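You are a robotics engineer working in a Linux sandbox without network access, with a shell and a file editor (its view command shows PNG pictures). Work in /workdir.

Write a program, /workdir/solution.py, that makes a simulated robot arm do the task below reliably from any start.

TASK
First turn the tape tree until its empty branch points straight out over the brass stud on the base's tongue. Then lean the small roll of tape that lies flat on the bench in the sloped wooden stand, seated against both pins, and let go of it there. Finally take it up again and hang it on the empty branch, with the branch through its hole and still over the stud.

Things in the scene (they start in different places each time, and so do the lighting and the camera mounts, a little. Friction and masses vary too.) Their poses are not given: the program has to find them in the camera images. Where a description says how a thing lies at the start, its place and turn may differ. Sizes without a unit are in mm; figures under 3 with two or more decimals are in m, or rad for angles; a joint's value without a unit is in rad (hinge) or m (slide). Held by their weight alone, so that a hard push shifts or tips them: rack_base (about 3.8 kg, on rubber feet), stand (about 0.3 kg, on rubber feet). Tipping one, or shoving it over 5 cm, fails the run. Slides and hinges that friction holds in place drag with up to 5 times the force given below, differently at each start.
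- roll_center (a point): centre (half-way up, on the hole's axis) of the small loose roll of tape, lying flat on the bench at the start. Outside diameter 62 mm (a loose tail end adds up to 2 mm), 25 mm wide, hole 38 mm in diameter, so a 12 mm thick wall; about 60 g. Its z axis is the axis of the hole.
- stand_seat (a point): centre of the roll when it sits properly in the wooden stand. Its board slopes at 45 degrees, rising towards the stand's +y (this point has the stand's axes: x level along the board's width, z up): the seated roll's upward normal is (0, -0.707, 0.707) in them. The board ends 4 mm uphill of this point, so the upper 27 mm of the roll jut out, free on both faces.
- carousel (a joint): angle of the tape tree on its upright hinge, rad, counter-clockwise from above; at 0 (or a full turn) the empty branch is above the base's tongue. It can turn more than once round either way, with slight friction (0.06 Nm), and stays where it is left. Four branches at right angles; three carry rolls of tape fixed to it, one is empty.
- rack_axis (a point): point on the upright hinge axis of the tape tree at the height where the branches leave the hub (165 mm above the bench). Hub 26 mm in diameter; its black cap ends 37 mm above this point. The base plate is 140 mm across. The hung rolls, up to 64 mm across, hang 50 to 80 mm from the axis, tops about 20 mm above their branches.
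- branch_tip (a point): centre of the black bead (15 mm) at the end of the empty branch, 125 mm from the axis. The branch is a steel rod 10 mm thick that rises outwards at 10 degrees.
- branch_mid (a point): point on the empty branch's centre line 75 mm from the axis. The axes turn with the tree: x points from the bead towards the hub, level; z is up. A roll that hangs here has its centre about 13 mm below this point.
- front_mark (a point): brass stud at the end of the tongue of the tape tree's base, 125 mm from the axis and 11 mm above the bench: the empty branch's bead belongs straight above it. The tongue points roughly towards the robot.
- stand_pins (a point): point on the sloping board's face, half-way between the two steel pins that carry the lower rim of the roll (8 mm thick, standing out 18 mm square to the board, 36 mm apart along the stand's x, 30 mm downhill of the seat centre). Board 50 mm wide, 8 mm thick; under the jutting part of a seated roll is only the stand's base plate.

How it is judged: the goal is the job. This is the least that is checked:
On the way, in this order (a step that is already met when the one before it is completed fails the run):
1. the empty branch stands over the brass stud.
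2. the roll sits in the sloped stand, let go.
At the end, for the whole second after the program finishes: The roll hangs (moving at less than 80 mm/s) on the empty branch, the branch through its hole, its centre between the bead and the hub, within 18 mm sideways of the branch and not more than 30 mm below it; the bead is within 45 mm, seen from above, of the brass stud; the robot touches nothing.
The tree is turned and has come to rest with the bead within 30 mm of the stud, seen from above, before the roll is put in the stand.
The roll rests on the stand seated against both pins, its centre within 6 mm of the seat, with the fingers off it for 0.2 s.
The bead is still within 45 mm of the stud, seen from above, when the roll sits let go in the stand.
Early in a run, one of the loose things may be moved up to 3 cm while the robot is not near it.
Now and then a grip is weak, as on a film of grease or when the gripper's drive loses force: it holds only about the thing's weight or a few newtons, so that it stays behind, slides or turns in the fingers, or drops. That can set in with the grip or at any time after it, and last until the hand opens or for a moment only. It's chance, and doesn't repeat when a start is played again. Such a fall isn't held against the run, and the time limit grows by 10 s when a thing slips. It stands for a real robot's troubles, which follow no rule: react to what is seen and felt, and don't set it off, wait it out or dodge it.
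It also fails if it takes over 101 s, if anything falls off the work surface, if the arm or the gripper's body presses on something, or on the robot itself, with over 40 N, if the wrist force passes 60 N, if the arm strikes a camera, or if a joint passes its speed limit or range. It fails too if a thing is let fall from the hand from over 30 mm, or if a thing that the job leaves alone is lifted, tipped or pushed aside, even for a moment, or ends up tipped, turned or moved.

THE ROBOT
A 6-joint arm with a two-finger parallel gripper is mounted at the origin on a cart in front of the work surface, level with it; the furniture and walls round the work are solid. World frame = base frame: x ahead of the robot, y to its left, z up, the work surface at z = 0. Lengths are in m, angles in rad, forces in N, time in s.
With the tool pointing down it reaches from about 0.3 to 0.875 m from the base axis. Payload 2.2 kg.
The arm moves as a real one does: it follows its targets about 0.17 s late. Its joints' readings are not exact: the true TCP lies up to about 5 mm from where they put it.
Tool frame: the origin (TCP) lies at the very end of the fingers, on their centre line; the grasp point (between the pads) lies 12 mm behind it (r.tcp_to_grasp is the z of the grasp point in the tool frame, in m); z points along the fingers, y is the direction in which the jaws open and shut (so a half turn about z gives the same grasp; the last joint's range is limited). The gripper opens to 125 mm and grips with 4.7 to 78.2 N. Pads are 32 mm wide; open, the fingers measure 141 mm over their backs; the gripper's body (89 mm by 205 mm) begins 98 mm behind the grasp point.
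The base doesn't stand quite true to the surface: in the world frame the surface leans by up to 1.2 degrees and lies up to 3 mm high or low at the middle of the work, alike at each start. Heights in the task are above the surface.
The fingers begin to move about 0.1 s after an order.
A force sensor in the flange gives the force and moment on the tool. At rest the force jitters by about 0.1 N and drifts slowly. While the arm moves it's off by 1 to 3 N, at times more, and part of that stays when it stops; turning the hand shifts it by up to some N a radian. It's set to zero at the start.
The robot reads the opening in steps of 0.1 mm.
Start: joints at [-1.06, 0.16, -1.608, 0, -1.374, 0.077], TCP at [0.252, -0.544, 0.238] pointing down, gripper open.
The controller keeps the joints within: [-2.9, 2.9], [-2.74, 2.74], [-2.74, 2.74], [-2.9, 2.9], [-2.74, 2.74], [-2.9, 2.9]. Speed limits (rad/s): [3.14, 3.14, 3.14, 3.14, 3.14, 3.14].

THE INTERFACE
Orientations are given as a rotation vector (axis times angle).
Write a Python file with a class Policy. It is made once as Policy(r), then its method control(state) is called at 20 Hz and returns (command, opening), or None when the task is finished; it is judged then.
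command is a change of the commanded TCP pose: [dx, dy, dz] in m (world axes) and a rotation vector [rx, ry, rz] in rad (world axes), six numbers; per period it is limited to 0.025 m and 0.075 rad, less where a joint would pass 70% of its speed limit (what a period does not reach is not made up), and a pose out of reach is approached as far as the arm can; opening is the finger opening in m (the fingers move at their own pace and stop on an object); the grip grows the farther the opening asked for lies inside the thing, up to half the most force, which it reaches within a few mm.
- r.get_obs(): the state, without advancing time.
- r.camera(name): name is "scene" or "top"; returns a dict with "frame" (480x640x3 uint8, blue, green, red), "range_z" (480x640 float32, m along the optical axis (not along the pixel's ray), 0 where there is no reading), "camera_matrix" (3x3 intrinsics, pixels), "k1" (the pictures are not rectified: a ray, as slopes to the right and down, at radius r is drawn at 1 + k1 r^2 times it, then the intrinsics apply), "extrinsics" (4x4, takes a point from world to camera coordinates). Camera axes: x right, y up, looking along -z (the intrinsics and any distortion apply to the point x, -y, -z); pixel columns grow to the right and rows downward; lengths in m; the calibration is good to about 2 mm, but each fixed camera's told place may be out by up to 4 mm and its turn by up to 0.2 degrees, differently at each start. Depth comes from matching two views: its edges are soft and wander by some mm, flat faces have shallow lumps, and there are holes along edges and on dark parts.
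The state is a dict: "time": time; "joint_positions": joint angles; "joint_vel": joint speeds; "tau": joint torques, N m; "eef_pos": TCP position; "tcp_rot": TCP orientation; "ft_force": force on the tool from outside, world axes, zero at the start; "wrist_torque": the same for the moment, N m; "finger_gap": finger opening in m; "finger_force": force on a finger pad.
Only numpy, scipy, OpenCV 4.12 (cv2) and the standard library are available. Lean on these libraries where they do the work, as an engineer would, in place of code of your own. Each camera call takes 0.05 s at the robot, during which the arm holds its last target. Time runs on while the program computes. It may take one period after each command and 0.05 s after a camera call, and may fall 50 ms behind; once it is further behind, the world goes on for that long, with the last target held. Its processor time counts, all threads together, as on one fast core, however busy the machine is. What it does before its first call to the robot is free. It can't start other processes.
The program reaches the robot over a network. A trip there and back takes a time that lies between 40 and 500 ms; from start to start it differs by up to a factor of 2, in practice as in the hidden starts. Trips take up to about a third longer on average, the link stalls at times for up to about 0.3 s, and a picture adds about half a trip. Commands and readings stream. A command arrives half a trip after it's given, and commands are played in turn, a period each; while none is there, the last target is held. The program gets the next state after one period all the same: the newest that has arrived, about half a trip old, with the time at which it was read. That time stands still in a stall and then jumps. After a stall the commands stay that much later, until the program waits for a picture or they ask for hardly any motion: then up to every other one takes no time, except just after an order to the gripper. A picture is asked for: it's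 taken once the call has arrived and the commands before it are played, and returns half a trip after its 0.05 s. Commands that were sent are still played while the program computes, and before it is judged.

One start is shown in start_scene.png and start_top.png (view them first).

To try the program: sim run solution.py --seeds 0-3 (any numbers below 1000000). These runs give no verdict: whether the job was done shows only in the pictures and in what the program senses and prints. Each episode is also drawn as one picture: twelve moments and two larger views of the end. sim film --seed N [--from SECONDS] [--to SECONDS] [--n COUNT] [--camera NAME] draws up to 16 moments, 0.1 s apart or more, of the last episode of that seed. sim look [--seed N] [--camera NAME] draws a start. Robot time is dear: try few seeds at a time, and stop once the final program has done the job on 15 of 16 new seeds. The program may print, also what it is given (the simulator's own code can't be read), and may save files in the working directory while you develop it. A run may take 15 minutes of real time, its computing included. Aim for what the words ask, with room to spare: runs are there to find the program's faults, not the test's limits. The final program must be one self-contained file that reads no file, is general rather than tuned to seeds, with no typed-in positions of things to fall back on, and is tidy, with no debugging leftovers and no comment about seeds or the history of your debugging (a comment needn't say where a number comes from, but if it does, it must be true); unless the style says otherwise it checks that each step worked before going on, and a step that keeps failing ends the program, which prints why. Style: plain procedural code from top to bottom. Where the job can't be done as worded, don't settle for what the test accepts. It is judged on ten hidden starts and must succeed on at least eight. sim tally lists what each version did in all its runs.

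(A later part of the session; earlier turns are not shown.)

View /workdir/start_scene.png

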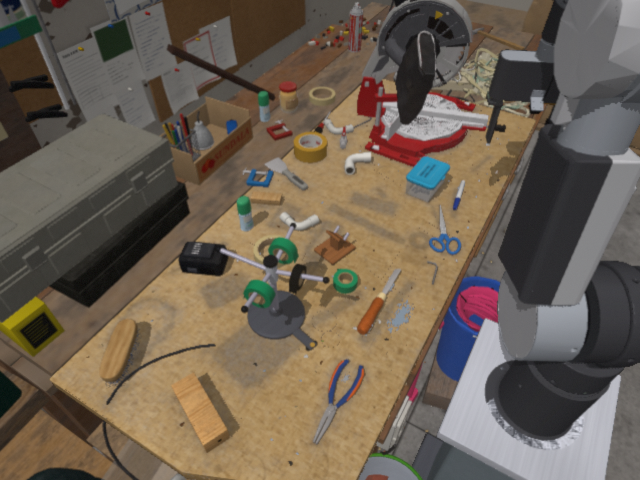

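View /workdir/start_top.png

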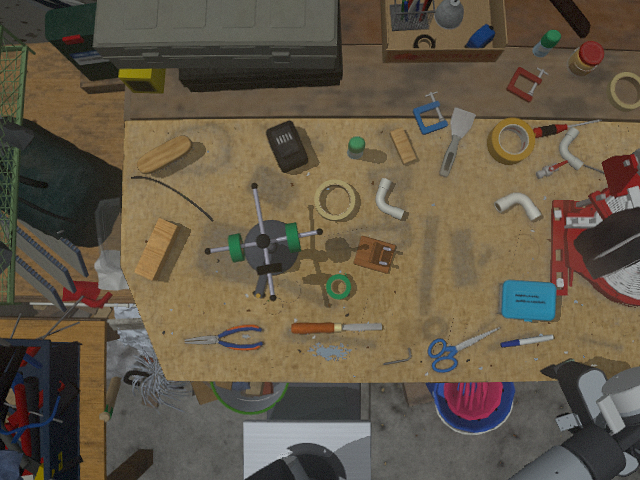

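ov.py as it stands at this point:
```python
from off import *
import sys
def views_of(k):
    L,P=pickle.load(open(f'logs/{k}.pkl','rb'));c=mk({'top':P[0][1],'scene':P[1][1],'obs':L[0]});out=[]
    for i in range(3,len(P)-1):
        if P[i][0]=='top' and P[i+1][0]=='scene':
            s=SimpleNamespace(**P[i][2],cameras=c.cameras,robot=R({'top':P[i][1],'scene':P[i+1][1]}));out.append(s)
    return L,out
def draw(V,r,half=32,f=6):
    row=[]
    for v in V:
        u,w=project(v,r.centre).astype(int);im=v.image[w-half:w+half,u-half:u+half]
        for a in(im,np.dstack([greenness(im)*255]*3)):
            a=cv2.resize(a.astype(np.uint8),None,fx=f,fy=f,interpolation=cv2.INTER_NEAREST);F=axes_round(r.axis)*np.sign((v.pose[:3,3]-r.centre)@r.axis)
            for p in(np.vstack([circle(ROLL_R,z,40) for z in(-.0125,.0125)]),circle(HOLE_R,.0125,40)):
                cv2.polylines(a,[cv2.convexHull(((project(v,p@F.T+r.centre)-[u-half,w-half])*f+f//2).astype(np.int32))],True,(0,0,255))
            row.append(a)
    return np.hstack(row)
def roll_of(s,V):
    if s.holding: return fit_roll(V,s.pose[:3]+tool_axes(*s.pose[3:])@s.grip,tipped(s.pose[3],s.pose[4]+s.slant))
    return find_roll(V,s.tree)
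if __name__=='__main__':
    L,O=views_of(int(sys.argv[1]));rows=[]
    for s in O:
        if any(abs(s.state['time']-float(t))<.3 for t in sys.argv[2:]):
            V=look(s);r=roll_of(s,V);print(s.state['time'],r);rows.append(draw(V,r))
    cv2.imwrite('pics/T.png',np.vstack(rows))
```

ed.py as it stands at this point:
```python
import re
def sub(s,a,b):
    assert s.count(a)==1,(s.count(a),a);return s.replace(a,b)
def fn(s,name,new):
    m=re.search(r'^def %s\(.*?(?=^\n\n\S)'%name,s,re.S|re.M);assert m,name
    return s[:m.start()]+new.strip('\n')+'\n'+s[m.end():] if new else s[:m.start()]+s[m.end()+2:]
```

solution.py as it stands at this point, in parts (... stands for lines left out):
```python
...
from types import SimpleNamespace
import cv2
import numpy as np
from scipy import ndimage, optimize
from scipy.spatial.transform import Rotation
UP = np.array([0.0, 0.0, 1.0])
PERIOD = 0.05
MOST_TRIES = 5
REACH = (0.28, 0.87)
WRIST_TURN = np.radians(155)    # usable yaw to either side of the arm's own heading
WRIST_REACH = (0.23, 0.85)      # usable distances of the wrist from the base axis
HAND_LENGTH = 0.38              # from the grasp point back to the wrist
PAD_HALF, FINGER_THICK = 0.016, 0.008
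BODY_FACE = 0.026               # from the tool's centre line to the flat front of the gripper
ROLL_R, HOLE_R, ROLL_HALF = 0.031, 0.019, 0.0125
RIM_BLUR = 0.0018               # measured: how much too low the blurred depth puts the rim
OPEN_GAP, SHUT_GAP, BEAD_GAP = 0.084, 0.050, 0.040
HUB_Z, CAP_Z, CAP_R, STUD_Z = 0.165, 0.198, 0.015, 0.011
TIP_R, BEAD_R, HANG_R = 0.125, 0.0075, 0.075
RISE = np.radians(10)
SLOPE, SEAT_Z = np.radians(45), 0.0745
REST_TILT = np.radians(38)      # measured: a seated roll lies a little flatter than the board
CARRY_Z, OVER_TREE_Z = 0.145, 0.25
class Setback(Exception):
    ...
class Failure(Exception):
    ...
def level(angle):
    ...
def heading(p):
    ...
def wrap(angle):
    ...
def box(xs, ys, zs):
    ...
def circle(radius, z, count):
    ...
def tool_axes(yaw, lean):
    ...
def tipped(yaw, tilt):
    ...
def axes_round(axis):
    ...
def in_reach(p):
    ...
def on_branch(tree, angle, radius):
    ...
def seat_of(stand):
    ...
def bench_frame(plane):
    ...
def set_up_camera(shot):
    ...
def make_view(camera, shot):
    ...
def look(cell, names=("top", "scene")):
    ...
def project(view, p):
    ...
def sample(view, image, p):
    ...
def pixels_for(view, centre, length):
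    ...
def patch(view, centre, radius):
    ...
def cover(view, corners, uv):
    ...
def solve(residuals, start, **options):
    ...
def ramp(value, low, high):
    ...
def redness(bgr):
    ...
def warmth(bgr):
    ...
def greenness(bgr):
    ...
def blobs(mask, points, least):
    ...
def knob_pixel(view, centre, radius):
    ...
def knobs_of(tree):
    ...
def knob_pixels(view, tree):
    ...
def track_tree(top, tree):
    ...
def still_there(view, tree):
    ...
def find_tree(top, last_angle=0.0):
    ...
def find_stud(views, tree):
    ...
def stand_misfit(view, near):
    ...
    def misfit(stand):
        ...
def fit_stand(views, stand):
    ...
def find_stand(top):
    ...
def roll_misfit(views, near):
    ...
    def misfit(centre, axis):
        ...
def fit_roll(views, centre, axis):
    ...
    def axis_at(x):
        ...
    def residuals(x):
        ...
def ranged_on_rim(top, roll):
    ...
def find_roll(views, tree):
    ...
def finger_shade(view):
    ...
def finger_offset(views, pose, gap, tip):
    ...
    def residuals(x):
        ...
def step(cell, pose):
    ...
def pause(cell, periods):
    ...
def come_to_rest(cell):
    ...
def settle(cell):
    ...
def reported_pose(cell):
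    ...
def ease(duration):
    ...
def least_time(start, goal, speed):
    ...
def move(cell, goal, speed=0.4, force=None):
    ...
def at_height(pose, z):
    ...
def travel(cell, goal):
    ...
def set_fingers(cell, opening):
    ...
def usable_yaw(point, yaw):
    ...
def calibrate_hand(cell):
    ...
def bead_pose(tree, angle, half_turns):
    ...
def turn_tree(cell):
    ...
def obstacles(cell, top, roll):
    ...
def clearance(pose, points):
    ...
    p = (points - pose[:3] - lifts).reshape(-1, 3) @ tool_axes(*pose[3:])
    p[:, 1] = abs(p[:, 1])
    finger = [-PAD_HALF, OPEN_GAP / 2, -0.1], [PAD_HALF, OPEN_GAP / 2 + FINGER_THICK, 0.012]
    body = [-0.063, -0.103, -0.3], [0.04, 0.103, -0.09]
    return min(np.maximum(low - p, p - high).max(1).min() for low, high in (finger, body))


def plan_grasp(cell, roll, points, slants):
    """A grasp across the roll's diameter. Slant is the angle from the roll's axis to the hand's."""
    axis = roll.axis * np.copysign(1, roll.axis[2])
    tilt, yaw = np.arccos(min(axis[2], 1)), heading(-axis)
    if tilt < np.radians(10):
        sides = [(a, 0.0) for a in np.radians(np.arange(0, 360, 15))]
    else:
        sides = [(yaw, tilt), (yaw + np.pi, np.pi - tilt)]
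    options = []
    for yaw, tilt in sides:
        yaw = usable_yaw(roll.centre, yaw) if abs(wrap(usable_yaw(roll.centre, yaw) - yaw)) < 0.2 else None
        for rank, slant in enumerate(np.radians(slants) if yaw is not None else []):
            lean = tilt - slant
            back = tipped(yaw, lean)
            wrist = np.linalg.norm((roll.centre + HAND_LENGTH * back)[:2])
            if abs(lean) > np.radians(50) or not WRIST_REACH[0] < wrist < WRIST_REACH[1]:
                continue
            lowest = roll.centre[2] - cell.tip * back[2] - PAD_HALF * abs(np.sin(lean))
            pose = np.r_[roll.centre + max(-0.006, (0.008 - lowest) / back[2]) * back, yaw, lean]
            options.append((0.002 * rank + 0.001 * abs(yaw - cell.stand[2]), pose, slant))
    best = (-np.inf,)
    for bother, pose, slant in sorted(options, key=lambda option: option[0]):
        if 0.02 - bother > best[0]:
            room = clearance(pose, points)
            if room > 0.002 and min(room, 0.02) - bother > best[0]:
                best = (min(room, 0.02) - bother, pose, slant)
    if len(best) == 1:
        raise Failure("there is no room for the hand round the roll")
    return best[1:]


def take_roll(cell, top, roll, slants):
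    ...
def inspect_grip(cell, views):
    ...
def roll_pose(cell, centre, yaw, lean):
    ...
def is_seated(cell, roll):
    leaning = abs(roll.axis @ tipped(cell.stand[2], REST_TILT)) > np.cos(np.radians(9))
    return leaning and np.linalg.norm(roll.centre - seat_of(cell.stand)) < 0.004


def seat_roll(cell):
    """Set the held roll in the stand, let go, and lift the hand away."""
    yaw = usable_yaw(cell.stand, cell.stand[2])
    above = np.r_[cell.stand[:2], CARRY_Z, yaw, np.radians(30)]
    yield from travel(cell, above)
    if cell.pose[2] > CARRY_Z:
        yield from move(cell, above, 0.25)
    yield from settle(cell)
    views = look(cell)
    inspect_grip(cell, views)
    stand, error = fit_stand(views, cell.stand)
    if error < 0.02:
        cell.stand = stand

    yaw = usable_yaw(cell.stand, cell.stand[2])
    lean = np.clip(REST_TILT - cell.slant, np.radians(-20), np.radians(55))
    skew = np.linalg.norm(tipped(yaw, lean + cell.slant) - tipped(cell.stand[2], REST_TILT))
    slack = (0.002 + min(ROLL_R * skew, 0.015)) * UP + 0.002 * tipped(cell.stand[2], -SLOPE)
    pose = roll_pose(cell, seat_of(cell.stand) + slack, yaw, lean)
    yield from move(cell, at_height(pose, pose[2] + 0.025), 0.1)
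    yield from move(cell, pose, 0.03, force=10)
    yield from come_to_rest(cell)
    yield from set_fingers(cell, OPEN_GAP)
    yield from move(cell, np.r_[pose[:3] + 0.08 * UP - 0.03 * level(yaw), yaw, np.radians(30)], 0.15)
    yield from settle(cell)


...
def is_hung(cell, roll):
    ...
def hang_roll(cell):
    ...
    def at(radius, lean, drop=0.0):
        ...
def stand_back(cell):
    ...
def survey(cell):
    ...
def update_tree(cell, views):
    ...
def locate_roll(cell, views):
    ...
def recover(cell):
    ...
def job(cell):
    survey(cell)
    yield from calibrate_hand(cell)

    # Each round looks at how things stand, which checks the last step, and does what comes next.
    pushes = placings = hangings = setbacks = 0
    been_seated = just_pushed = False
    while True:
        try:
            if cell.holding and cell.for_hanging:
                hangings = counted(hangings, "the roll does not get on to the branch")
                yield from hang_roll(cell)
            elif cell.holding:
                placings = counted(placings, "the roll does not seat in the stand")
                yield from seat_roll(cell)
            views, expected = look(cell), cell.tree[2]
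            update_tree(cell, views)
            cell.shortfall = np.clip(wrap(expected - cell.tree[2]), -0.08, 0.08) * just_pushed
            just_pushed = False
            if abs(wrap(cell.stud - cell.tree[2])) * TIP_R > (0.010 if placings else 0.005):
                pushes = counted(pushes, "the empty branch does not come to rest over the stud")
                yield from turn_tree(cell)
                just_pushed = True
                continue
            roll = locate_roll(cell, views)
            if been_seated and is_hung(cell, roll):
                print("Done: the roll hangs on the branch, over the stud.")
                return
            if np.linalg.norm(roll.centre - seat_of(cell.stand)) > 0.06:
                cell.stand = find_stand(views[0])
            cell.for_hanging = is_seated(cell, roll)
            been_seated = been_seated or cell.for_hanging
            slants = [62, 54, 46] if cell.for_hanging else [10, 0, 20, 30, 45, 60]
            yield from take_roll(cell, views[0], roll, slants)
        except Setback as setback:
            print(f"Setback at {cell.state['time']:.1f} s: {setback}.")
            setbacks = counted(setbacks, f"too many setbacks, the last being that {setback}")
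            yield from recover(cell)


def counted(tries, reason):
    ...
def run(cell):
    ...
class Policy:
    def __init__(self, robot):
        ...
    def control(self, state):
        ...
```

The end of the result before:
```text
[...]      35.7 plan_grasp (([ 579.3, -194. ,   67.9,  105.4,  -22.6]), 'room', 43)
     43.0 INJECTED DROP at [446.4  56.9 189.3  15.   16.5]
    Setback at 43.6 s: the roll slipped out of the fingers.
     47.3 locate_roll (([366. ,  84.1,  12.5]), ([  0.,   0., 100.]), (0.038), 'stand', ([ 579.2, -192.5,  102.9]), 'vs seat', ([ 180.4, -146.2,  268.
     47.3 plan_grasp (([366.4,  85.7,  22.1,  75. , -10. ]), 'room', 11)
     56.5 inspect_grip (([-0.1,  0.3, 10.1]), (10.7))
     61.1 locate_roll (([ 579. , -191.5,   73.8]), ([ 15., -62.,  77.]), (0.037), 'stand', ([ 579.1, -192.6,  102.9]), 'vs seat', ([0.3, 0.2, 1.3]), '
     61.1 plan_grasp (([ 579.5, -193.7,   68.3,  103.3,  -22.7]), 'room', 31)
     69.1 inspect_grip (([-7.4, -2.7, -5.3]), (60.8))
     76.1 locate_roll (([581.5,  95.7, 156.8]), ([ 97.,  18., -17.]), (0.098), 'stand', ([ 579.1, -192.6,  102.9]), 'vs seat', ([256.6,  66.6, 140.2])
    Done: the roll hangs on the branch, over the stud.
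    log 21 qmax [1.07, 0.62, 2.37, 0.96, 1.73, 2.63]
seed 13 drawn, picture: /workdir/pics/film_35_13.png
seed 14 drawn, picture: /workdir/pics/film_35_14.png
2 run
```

```bash
cd /workdir; cat > o7.py <<'E'
from ov import *
for k in range(12,22):
    L,O=views_of(k)
    for s in O:
        if s.holding and not s.for_hanging:
            V=look(s);st,e=fit_stand(V,s.stand);out=[]
            for d in [(.025,0),(0,.028),(-.02,-.02)]:
                a,b=fit_stand(V,s.stand+[*d,0]);out.append((round(np.linalg.norm(a[:2]-st[:2])*1e3),round(b,4)))
            print(k,(st-s.stand)*[1e3,1e3,57],round(e,4),*out)
E
OMP_NUM_THREADS=1 python3 o7.py | sed 's/np.float64//g'; grep -n "def plan_grasp" -A36 solution.py
```

```text
12 [ 0.1861 -0.264   0.0815] 0.0122 (0, (0.0127)) (0, (0.0123)) (0, (0.0128))
13 [-0.1971 -0.1903 -0.0715] 0.0134 (0, (0.0144)) (0, (0.0124)) (1, (0.015))
14 [-0.0746  0.0515  0.4267] 0.0141 (0, (0.0126)) (0, (0.0125)) (0, (0.0147))
15 [0.1037 0.032  0.157 ] 0.0134 (0, (0.0151)) (0, (0.013)) (0, (0.0136))
16 [-0.1124 -0.1204  0.0556] 0.0117 (0, (0.0114)) (0, (0.0111)) (0, (0.0128))
17 [-0.0891 -0.0539  0.1665] 0.0106 (0, (0.011)) (0, (0.0098)) (0, (0.011))
18 [ 0.1208 -0.1976  0.1703] 0.0111 (0, (0.0106)) (0, (0.0097)) (1, (0.0125))
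18 [ 0.0175 -0.2481  0.3092] 0.011 (0, (0.0106)) (0, (0.0094)) (1, (0.0128))
19 [-0.0229 -0.1736  0.2488] 0.0126 (0, (0.0113)) (0, (0.0107)) (1, (0.0151))
19 [-0.0131 -0.1947 -0.1529] 0.0125 (0, (0.0115)) (0, (0.0108)) (1, (0.0148))
20 [-0.1935 -0.0155  0.1706] 0.0129 (0, (0.0114)) (0, (0.0112)) (1, (0.0258))
20 [-0.1513 -0.0607 -0.1457] 0.013 (0, (0.0115)) (0, (0.0111)) (1, (0.0264))
21 [-0.1033 -0.1116  0.0583] 0.013 (0, (0.0131)) (0, (0.0127)) (0, (0.0121))
21 [-0.1446  0.1571  0.1807] 0.0131 (0, (0.0132)) (0, (0.0128)) (0, (0.012))
676:def plan_grasp(cell, roll, points, slants):
677-    """A grasp across the roll's diameter. Slant is the angle from the roll's axis to the hand's."""
678-    axis = roll.axis * np.copysign(1, roll.axis[2])
679-    tilt, yaw = np.arccos(min(axis[2], 1)), heading(-axis)
680-    if tilt < np.radians(10):
681-        sides = [(a, 0.0) for a in np.radians(np.arange(0, 360, 15))]
682-    else:
683-        sides = [(yaw, tilt), (yaw + np.pi, np.pi - tilt)]
684-    options = []
685-    for yaw, tilt in sides:
686-        yaw = usable_yaw(roll.centre, yaw) if abs(wrap(usable_yaw(roll.centre, yaw) - yaw)) < 0.2 else None
687-        for rank, slant in enumerate(np.radians(slants) if yaw is not None else []):
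688-            lean = tilt - slant
689-            back = tipped(yaw, lean)
690-            wrist = np.linalg.norm((roll.centre + HAND_LENGTH * back)[:2])
691-            if abs(lean) > np.radians(50) or not WRIST_REACH[0] < wrist < WRIST_REACH[1]:
692-                continue
693-            lowest = roll.centre[2] - cell.tip * back[2] - PAD_HALF * abs(np.sin(lean))
694-            pose = np.r_[roll.centre + max(-0.006, (0.008 - lowest) / back[2]) * back, yaw, lean]
695-            options.append((0.002 * rank + 0.001 * abs(yaw - cell.stand[2]), pose, slant))
696-    best = (-np.inf,)
697-    for bother, pose, slant in sorted(options, key=lambda option: option[0]):
698-        if 0.02 - bother > best[0]:
699-            room = clearance(pose, points)
700-            if room > 0.002 and min(room, 0.02) - bother > best[0]:
701-                best = (min(room, 0.02) - bother, pose, slant)
702-    if len(best) == 1:
703-        raise Failure("there is no room for the hand round the roll")
704-    return best[1:]
705-
706-
707-def take_roll(cell, top, roll, slants):
708-    """Grasp the roll and lift it."""
709-    pose, slant = plan_grasp(cell, roll, obstacles(cell, top, roll), slants)
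710-    cell.opening = OPEN_GAP
711-    yield from travel(cell, pose)
712-    yield from move(cell, at_height(pose, pose[2] + 0.05), 0.25)
```

```bash
cd /workdir; cat > e8.py <<'E'
from ed import *
s=open('solution.py').read()
s=fn(s,'plan_grasp','''
def grasp_pose(cell, centre, yaw, lean):
    """Reach a little past the roll's centre, but keep the fingers' corners off the bench."""
    back = tipped(yaw, lean)
    spare = centre[2] - cell.tip * back[2] - PAD_HALF * abs(np.sin(lean)) - 0.008
    point = centre - (min(spare, 0.006) * back if spare > 0 else spare * UP)
    return np.r_[point, yaw, lean]


def plan_grasp(cell, roll, points, slants):
    """A grasp across the roll's diameter, and its slant: the angle from the roll's axis to the hand's.

    Slants are in degrees, the best first. Room round the hand counts for more than a good slant
    or a short turn to the stand.
    """
    axis = roll.axis * np.copysign(1, roll.axis[2])
    tilt, yaw = np.arccos(min(axis[2], 1)), heading(-axis)
    if tilt < np.radians(10):
        sides = [(a, 0.0) for a in np.radians(np.arange(0, 360, 15))]
    else:
        sides = [(yaw, tilt), (yaw + np.pi, np.pi - tilt)]
    options = []
    for wanted, tilt in sides:
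        yaw = usable_yaw(roll.centre, wanted)
        if abs(wrap(yaw - wanted)) > 0.3:
            continue
        for rank, slant in enumerate(np.radians(slants)):
            lean = tilt - slant
            wrist = np.linalg.norm((roll.centre + HAND_LENGTH * tipped(yaw, lean))[:2])
            if abs(lean) < np.radians(50) and WRIST_REACH[0] < wrist < WRIST_REACH[1]:
                bother = 0.002 * rank + 0.001 * abs(yaw - cell.stand[2])
                options.append((bother, grasp_pose(cell, roll.centre, yaw, lean), slant))
    ample, best, best_merit = 0.015, None, -np.inf
    for bother, pose, slant in sorted(options, key=lambda option: option[0]):
        if ample - bother <= best_merit:
            break
        room = min(clearance(pose, points), ample)
        if room > 0.002 and room - bother > best_merit:
            best, best_merit = (pose, slant), room - bother
    if best is None:
        raise Failure("there is no room for the hand round the roll")
    return best
''')
s=sub(s,"stand, error = fit_stand(views, cell.stand)\n    if error < 0.02:\n        cell.stand = stand\n","""stand, error = fit_stand(views, fit_stand(views, cell.stand)[0])
    if error > 0.025:
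        raise Setback("the stand cannot be made out below the hand")
    cell.stand = stand
""")
s=sub(s,"np.cos(np.radians(9))","np.cos(np.radians(10))");s=sub(s,"seat_of(cell.stand)) < 0.004","seat_of(cell.stand)) < 0.005")
s=sub(s,'''            been_seated = been_seated or cell.for_hanging
            slants = [62, 54, 46] if cell.for_hanging else [10, 0, 20, 30, 45, 60]
            yield from take_roll(cell, views[0], roll, slants)
''','''            if cell.for_hanging:
                been_seated, roll.axis = True, tipped(cell.stand[2], REST_TILT)
                yield from take_roll(cell, views[0], roll, [62, 54, 46])
            else:
                yield from take_roll(cell, views[0], roll, [10, 0, 20, 30, 45, 60])
''')
open('solution.py','w').write(s)
E
python3 e8.py; cat solution.py | sed -n '1,45p;480,900p'; wc -l solution.py; grep -o '^def [a-z_]*' solution.py | sort | uniq -d
```

```text
"""Turn the tape tree to its stud, seat the loose roll in the stand, then hang it on the tree.

Planning is done in the bench frame, in which z is the height above the bench. A hand pose is
[x, y, z, yaw, lean]: the grasp point, the heading of the tool's x axis, and how far the fingers
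are tipped from straight down towards that heading. The jaws therefore always shut level.
Things are located by drawing their outlines into the pictures and fitting these to the colours.
The steps that move the robot are generators which yield one command per control period.
"""
from types import SimpleNamespace

import cv2
import numpy as np
from scipy import ndimage, optimize
from scipy.spatial.transform import Rotation

UP = np.array([0.0, 0.0, 1.0])
PERIOD = 0.05
MOST_TRIES = 5
REACH = (0.28, 0.87)
WRIST_TURN = np.radians(155)    # usable yaw to either side of the arm's own heading
WRIST_REACH = (0.23, 0.85)      # usable distances of the wrist from the base axis
HAND_LENGTH = 0.38              # from the grasp point back to the wrist
PAD_HALF, FINGER_THICK = 0.016, 0.008
BODY_FACE = 0.026               # from the tool's centre line to the flat front of the gripper

ROLL_R, HOLE_R, ROLL_HALF = 0.031, 0.019, 0.0125
RIM_BLUR = 0.0018               # measured: how much too low the blurred depth puts the rim
OPEN_GAP, SHUT_GAP, BEAD_GAP = 0.084, 0.050, 0.040

HUB_Z, CAP_Z, CAP_R, STUD_Z = 0.165, 0.198, 0.015, 0.011
TIP_R, BEAD_R, HANG_R = 0.125, 0.0075, 0.075
RISE = np.radians(10)

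SLOPE, SEAT_Z = np.radians(45), 0.0745
REST_TILT = np.radians(38)      # measured: a seated roll lies a little flatter than the board
CARRY_Z, OVER_TREE_Z = 0.145, 0.25


class Setback(Exception):
    """A step did not work, but may be tried again."""


class Failure(Exception):
    """The job cannot be finished."""

    return axes @ [forward, x[0], x[1]]


# ---------------------------------------------------------------- moving the arm

def step(cell, pose):
    """One period: command the hand to pose."""
    axes = tool_axes(*pose[3:])
    tcp = pose[:3] - cell.offset + cell.tip * axes[:, 2]
    position = cell.bench[:3, :3] @ tcp + cell.bench[:3, 3]
    rotation = Rotation.from_matrix(cell.bench[:3, :3] @ axes)
    command = np.r_[position - cell.position, (rotation * cell.rotation.inv()).as_rotvec()]
    cell.pose, cell.position, cell.rotation = pose, position, rotation
    yield command, cell.opening
    if cell.holding and cell.state["finger_gap"] < SHUT_GAP + 0.004:
        cell.holding = False
        raise Setback("the roll slipped out of the fingers")


def pause(cell, periods):
    for _ in range(periods):
        yield from step(cell, cell.pose)


def come_to_rest(cell):
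    """Wait until the arm stands still at its target, or for long enough; return how far off it is."""
    yield from pause(cell, 4)
    for _ in range(18):
        yield from pause(cell, 1)
        miss = np.linalg.norm(cell.state["eef_pos"] - cell.position)
        if miss < 0.002 and abs(cell.state["joint_vel"]).max() < 0.025:
            break
    return miss


def settle(cell):
    """Come to rest in free space, and make up for any distance the arm stops short."""
    for _ in range(3):
        miss = yield from come_to_rest(cell)
        if miss < 0.002:
            return
        if abs(cell.state["joint_vel"]).max() < 0.025:
            reached = reported_pose(cell)
            if miss > 0.012:
                cell.pose = reached
                break
    raise Setback("the arm did not reach its target")


def reported_pose(cell):
    """Take the arm's own reading as the commanded pose, and return it as a hand pose."""
    state = cell.state
    cell.position, cell.rotation = state["eef_pos"], Rotation.from_rotvec(state["tcp_rot"])
    axes = cell.bench[:3, :3].T @ cell.rotation.as_matrix()
    point = (cell.position - cell.bench[:3, 3]) @ cell.bench[:3, :3] - cell.tip * axes[:, 2]
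    yaw, pitch, _ = Rotation.from_matrix(axes).as_euler("ZYX")
    return np.r_[point + cell.offset, heading(point) + wrap(yaw - heading(point)), -pitch]


def ease(duration):
    """Progress per period for a move that would take duration at its top speed."""
    count = int((duration + min(0.4, 0.15 + duration)) / PERIOD) + 1
    t = (np.arange(count) + 0.5) / count
    speed = np.sin(ramp(np.minimum(t, 1 - t), 0, min(0.5, 0.4 / (count * PERIOD))) * np.pi / 2) ** 2
    return np.cumsum(speed) / speed.sum()


def least_time(start, goal, speed):
    """The time for a straight move at an even pace that the hand and the outer joints can keep."""
    poses = np.linspace(start, goal, 21)
    swing = np.diff([heading(pose[:3] + HAND_LENGTH * tipped(*pose[3:])) for pose in poses])
    twist = np.diff(poses[:, 3]) - swing
    return max(np.linalg.norm((goal - start)[:3]) / speed, np.linalg.norm((goal - start)[3:]) / 1.35,
               20 * abs(swing).max() / 1.15, 20 * abs(twist).max() / 1.8)


def move(cell, goal, speed=0.4, force=None):
    """Go straight to goal. With a force limit, back out and give up when it is passed."""
    start, rest, passed = cell.pose, cell.state["ft_force"], []
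    for share in ease(least_time(start, goal, speed)):
        passed.append(cell.pose)
        yield from step(cell, start + share * (goal - start))
        if force and np.linalg.norm(cell.state["ft_force"] - rest) > force:
            for pose in passed[::-2]:
                yield from step(cell, pose)
            raise Setback("the hand met something in its way")


def at_height(pose, z):
    return np.r_[pose[:2], z, pose[3:]]


def travel(cell, goal):
    """Rise, then cross to above goal: low where the tree is out of the way, else over it."""
    path = np.linspace(cell.pose, goal, 30)
    beads = knobs_of(cell.tree)[:, :2]
    rods = np.linspace(beads[4], beads[:4], 6).reshape(-1, 1, 2)
    margin = 0.085 if abs(path[:, 4]).max() < np.radians(32) else 0.25
    z = CARRY_Z if np.linalg.norm(path[:, :2] - rods, axis=2).min() > margin else OVER_TREE_Z
    if cell.pose[2] < z - 0.005:
        yield from move(cell, at_height(cell.pose, z), 0.25)
    yield from move(cell, at_height(goal, max(z, goal[2])))


def set_fingers(cell, opening):
    cell.opening, cell.holding = opening, False
    yield from pause(cell, 6)
    for _ in range(20):
        before = cell.state
        yield from pause(cell, 2)
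        moved = abs(cell.state["finger_gap"] - before["finger_gap"]) > 0.0003
        if cell.state["time"] > before["time"] and not moved:
            if cell.state["finger_force"] > 2 or abs(cell.state["finger_gap"] - opening) < 0.002:
                return


def usable_yaw(point, yaw):
    return heading(point) + np.clip(wrap(yaw - heading(point)), -WRIST_TURN, WRIST_TURN)


# ---------------------------------------------------------------- turning the tree

def calibrate_hand(cell):
    """Show the empty fingers to both cameras above the stand, where these agree best."""
    cell.opening = OPEN_GAP
    pose = np.r_[seat_of(cell.stand) + 0.05 * UP, np.radians(90), np.radians(30)]
    yield from travel(cell, pose)
    yield from move(cell, pose, 0.15)
    yield from settle(cell)
    cell.offset = finger_offset(look(cell), cell.pose, cell.state["finger_gap"], cell.tip)
    cell.pose = cell.pose + np.r_[cell.offset, 0, 0]


def bead_pose(tree, angle, half_turns):
    return np.r_[on_branch(tree, angle, TIP_R) - 0.002 * UP, angle + half_turns * np.pi, 0]


def turn_tree(cell):
    """Straddle the empty branch's bead and push it round to the stud, or as far as the wrist goes."""
    tree = cell.tree
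    turn = wrap(cell.stud - tree[2]) + cell.shortfall
    play = np.sign(turn) * (BEAD_GAP / 2 - BEAD_R) / TIP_R
    angles = tree[2] + np.linspace(0, turn + play, 60)
    options = []
    for half_turns in range(-4, 5):
        twist = abs(angles + half_turns * np.pi - heading(on_branch(tree, angles, TIP_R)))
        options.append((np.cumprod(twist < WRIST_TURN).sum(), -twist[-1], half_turns))
    reached, _, half_turns = max(options)
    sweep = angles[reached - 1] - tree[2]

    cell.opening = BEAD_GAP
    start = bead_pose(tree, tree[2], half_turns)
    yield from travel(cell, start)
    yield from settle(cell)
    if not any(still_there(look(cell, [name])[0], tree) for name in ("top", "scene")):
        raise Setback("the tree is not where it was")
    yield from move(cell, start, 0.08, force=10)
    for share in ease(abs(sweep) / 0.8):
        yield from step(cell, bead_pose(tree, tree[2] + share * sweep, half_turns))
    yield from come_to_rest(cell)
    cell.tree = np.append(tree[:2], tree[2] + sweep - play)
    yield from move(cell, bead_pose(tree, cell.tree[2], half_turns), 0.08)
    yield from move(cell, at_height(cell.pose, OVER_TREE_Z), 0.2)
    yield from settle(cell)


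# ---------------------------------------------------------------- taking the roll

def obstacles(cell, top, roll):
    """Points near the roll on everything else that stands above the bench."""
    tree = cell.tree
    z = cv2.medianBlur(np.nan_to_num(top.points[..., 2]), 5)
    near = np.linalg.norm(top.points[..., :2] - roll.centre[:2], axis=-1) < 0.3
    p = top.points[near & (z > 0.007) & (z < 0.13)]
    p = p[(p[:, 2] < 0.13) & (np.linalg.norm(p - roll.centre, axis=1) > ROLL_R + 0.011)]
    p = p[(np.linalg.norm(p[:, :2] - tree[:2], axis=1) > 0.15) | (p[:, 2] < 0.03)]
    if is_seated(cell, roll):
        p = p[np.linalg.norm(p[:, :2] - cell.stand[:2], axis=1) > 0.06]
    p = p[(p[:, 2] > 0.06) | (np.linalg.norm(p - roll.centre, axis=1) < 0.12)][::3]
    angles = tree[2] + np.arange(4) * np.pi / 2
    rods = [on_branch(tree, a, np.linspace(0, TIP_R + BEAD_R, 9)) + BEAD_R * UP for a in angles]
    rolls = [on_branch(tree, a, 0.08) + side * ROLL_R * level(a + np.pi / 2) + 0.01 * UP
             for a in angles[1:] for side in (-1, 1)]
    return np.vstack([p, *rods, *rolls, np.append(tree[:2], CAP_Z)])


def clearance(pose, points):
    """The least distance from points to the open hand as it comes straight down to pose."""
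    lifts = np.arange(0, 0.21, 0.03)[:, None, None] * UP
    p = (points - pose[:3] - lifts).reshape(-1, 3) @ tool_axes(*pose[3:])
    p[:, 1] = abs(p[:, 1])
    finger = [-PAD_HALF, OPEN_GAP / 2, -0.1], [PAD_HALF, OPEN_GAP / 2 + FINGER_THICK, 0.012]
    body = [-0.063, -0.103, -0.3], [0.04, 0.103, -0.09]
    return min(np.maximum(low - p, p - high).max(1).min() for low, high in (finger, body))


def grasp_pose(cell, centre, yaw, lean):
    """Reach a little past the roll's centre, but keep the fingers' corners off the bench."""
    back = tipped(yaw, lean)
    spare = centre[2] - cell.tip * back[2] - PAD_HALF * abs(np.sin(lean)) - 0.008
    point = centre - (min(spare, 0.006) * back if spare > 0 else spare * UP)
    return np.r_[point, yaw, lean]


def plan_grasp(cell, roll, points, slants):
    """A grasp across the roll's diameter, and its slant: the angle from the roll's axis to the hand's.

    Slants are in degrees, the best first. Room round the hand counts for more than a good slant
    or a short turn to the stand.
    """
    axis = roll.axis * np.copysign(1, roll.axis[2])
    tilt, yaw = np.arccos(min(axis[2], 1)), heading(-axis)
    if tilt < np.radians(10):
        sides = [(a, 0.0) for a in np.radians(np.arange(0, 360, 15))]
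    else:
        sides = [(yaw, tilt), (yaw + np.pi, np.pi - tilt)]
    options = []
    for wanted, tilt in sides:
        yaw = usable_yaw(roll.centre, wanted)
        if abs(wrap(yaw - wanted)) > 0.3:
            continue
        for rank, slant in enumerate(np.radians(slants)):
            lean = tilt - slant
            wrist = np.linalg.norm((roll.centre + HAND_LENGTH * tipped(yaw, lean))[:2])
            if abs(lean) < np.radians(50) and WRIST_REACH[0] < wrist < WRIST_REACH[1]:
                bother = 0.002 * rank + 0.001 * abs(yaw - cell.stand[2])
                options.append((bother, grasp_pose(cell, roll.centre, yaw, lean), slant))
    ample, best, best_merit = 0.015, None, -np.inf
    for bother, pose, slant in sorted(options, key=lambda option: option[0]):
        if ample - bother <= best_merit:
            break
        room = min(clearance(pose, points), ample)
        if room > 0.002 and room - bother > best_merit:
            best, best_merit = (pose, slant), room - bother
    if best is None:
        raise Failure("there is no room for the hand round the roll")
    return best


def take_roll(cell, top, roll, slants):
    """Grasp the roll and lift it."""
    pose, slant = plan_grasp(cell, roll, obstacles(cell, top, roll), slants)
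    cell.opening = OPEN_GAP
    yield from travel(cell, pose)
    yield from move(cell, at_height(pose, pose[2] + 0.05), 0.25)
    yield from settle(cell)
    free = cell.state["ft_force"][2]
    yield from move(cell, pose, 0.06, force=10)
    yield from come_to_rest(cell)
    if cell.state["ft_force"][2] > free + 4:
        pose = at_height(pose, pose[2] + 0.004)
        yield from move(cell, pose, 0.05)
        yield from come_to_rest(cell)
    yield from set_fingers(cell, SHUT_GAP)
    if abs(cell.state["finger_gap"] - 2 * ROLL_R) > 0.005:
        raise Setback("the fingers did not close on the roll")
    cell.holding = True
    cell.grip, cell.slant = (roll.centre - pose[:3]) @ tool_axes(*pose[3:]), slant
    yield from move(cell, at_height(pose, max(CARRY_Z, pose[2] + 0.03)), 0.15)


def inspect_grip(cell, views):
    """Measure where the held roll is, which takes in any sliding or turning in the fingers."""
    yaw, lean = cell.pose[3:]
    axes = tool_axes(yaw, lean)
    guess = cell.pose[:3] + axes @ cell.grip
    roll = fit_roll(views, guess, tipped(yaw, lean + cell.slant))
    if roll.error > 0.12:
        fits = [fit_roll(views, guess - 0.005 * UP, tipped(yaw, lean + cell.slant + turn))
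                for turn in np.radians([-45, 45, 90])]
        roll = min(fits + [roll], key=lambda fit: fit.error)
    if roll.error > 0.25:
        raise Setback("the roll cannot be made out in the fingers")
    centre = roll.centre if len(views) > 1 else ranged_on_rim(views[0], roll)
    cell.grip = (centre - cell.pose[:3]) @ axes
    slant = np.arctan2(-roll.axis @ level(yaw), roll.axis[2]) - lean
    cell.slant = np.pi / 4 + wrap(2 * (slant - np.pi / 4)) / 2


def roll_pose(cell, centre, yaw, lean):
    """The hand pose that puts the held roll's centre at centre."""
    return np.r_[centre - tool_axes(yaw, lean) @ cell.grip, yaw, lean]


# ---------------------------------------------------------------- the stand

def is_seated(cell, roll):
    leaning = abs(roll.axis @ tipped(cell.stand[2], REST_TILT)) > np.cos(np.radians(10))
    return leaning and np.linalg.norm(roll.centre - seat_of(cell.stand)) < 0.005


def seat_roll(cell):
    """Set the held roll in the stand, let go, and lift the hand away."""
    yaw = usable_yaw(cell.stand, cell.stand[2])
    above = np.r_[cell.stand[:2], CARRY_Z, yaw, np.radians(30)]
    yield from travel(cell, above)
    if cell.pose[2] > CARRY_Z:
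        yield from move(cell, above, 0.25)
    yield from settle(cell)
    views = look(cell)
    inspect_grip(cell, views)
    stand, error = fit_stand(views, fit_stand(views, cell.stand)[0])
    if error > 0.025:
        raise Setback("the stand cannot be made out below the hand")
    cell.stand = stand

    yaw = usable_yaw(cell.stand, cell.stand[2])
    lean = np.clip(REST_TILT - cell.slant, np.radians(-20), np.radians(55))
    skew = np.linalg.norm(tipped(yaw, lean + cell.slant) - tipped(cell.stand[2], REST_TILT))
    slack = (0.002 + min(ROLL_R * skew, 0.015)) * UP + 0.002 * tipped(cell.stand[2], -SLOPE)
    pose = roll_pose(cell, seat_of(cell.stand) + slack, yaw, lean)
    yield from move(cell, at_height(pose, pose[2] + 0.025), 0.1)
    yield from move(cell, pose, 0.03, force=10)
    yield from come_to_rest(cell)
    yield from set_fingers(cell, OPEN_GAP)
    yield from move(cell, np.r_[pose[:3] + 0.08 * UP - 0.03 * level(yaw), yaw, np.radians(30)], 0.15)
    yield from settle(cell)


# ---------------------------------------------------------------- the branch

def is_hung(cell, roll):
    out = level(cell.tree[2])
    radius = (roll.centre[:2] - cell.tree[:2]) @ out[:2]
    off = roll.centre - on_branch(cell.tree, cell.tree[2], radius)
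    return 0.02 < radius < TIP_R and np.linalg.norm(off) < 0.022 and abs(roll.axis @ out) > 0.7


def hang_roll(cell):
    """Thread the held roll over the bead, lower it on to the branch, let go, and withdraw."""
    tree, clear = cell.tree, TIP_R + 0.045
    yaw = wrap(tree[2] + np.pi)
    room = np.linalg.norm(on_branch(tree, tree[2], clear)[:2]) - WRIST_REACH[0]
    steepest = np.arcsin(np.clip(room / HAND_LENGTH, 0.3, 0.55))

    def at(radius, lean, drop=0.0):
        return roll_pose(cell, on_branch(tree, tree[2], radius) - drop * UP, yaw, lean)

    # Leaning the hand back lets the top camera see the roll and the bead together.
    ready = at(clear, np.clip(np.pi / 2 - RISE - cell.slant, 0.3, steepest))
    if np.linalg.norm(ready[:3] - cell.pose[:3]) > 0.08:
        corner = on_branch(tree, tree[2] + np.radians(35), 0.235)
        yield from travel(cell, np.r_[corner[:2], ready[2], (cell.pose[3] + yaw) / 2, 0])
    yield from move(cell, ready, 0.3)
    yield from settle(cell)
    views = look(cell, ["top"])
    update_tree(cell, views)
    inspect_grip(cell, views)

    tree, wanted = cell.tree, np.pi / 2 - RISE - cell.slant
    yaw, lean = wrap(tree[2] + np.pi), np.clip(wanted, np.radians(-15), steepest)
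    if abs(lean - wanted) > np.radians(15):
        cell.for_hanging = False
        raise Setback("the roll has turned in the fingers")
    yield from move(cell, at(clear - 0.01, lean), 0.08)
    yield from move(cell, at(HANG_R + 0.015, lean), 0.04, force=6)
    yield from move(cell, at(HANG_R, lean, 0.010), 0.04)
    yield from come_to_rest(cell)
    yield from set_fingers(cell, OPEN_GAP + 0.01)
    yield from move(cell, at_height(cell.pose, OVER_TREE_Z), 0.15)
    yield from move(cell, at_height(ready, OVER_TREE_Z), 0.2)
    yield from settle(cell)


# ---------------------------------------------------------------- the job

def stand_back(cell):
    """Go back to where the arm started, out of both cameras' way."""
    yield from travel(cell, cell.home)
    yield from settle(cell)


def survey(cell):
    """Set up the cameras and the arm's frame, and find the stand, the tree and the stud."""
    shots = {name: cell.robot.camera(name) for name in ("top", "scene")}
    cell.cameras = {name: set_up_camera(shot) for name, shot in shots.items()}
    cell.bench = bench_frame(np.mean([camera.plane for camera in cell.cameras.values()], 0))
    top, scene = (make_view(cell.cameras[name], shots[name]) for name in ("top", "scene"))

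    # Shift the scene camera so that it sees the stand where the top camera does.
    for _ in range(4):
        cell.stand, top = find_stand(top), look(cell, ["top"])[0]
        if np.linalg.norm(fit_stand([top], cell.stand)[0][:2] - cell.stand[:2]) < 0.001:
            break
        scene = look(cell, ["scene"])[0]
    else:
        raise Failure("the stand does not keep still")
    seen, _ = fit_stand([scene], fit_stand([scene], cell.stand)[0])
    scene.pose[:2, 3] += cell.stand[:2] - seen[:2]

    cell.tree = find_tree(top)
    cell.stud = find_stud([top, scene], cell.tree)
    cell.state = cell.robot.get_obs()
    cell.home = cell.pose = reported_pose(cell)


def update_tree(cell, views):
    """Follow the tree; search for it and its stud anew if it is lost or its base has moved."""
    tree = track_tree(views[0], cell.tree)
    if tree is None:
        tree = find_tree(views[0], cell.tree[2])
    if np.linalg.norm(tree[:2] - cell.tree[:2]) > 0.004:
        cell.stud = find_stud(views, tree)
    cell.tree = tree


def locate_roll(cell, views):
    """Find the roll, and sharpen its position if it lies flat or hangs."""
    roll = find_roll(views, cell.tree)
    if roll.centre[2] < 0.024 and abs(roll.axis[2]) > 0.95:
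        misfit, _ = roll_misfit(views[:1], roll.centre)
        xy, _ = solve(lambda xy: misfit(np.append(xy, ROLL_HALF), UP), roll.centre[:2])
        roll.centre, roll.axis = np.append(xy, ROLL_HALF), UP
    elif roll.centre[2] > 0.12:
        roll.centre = ranged_on_rim(views[0], roll)
    return roll


def recover(cell):
    """After a setback: get clear, keeping the roll if it is still held."""
    try:
973 solution.py
```

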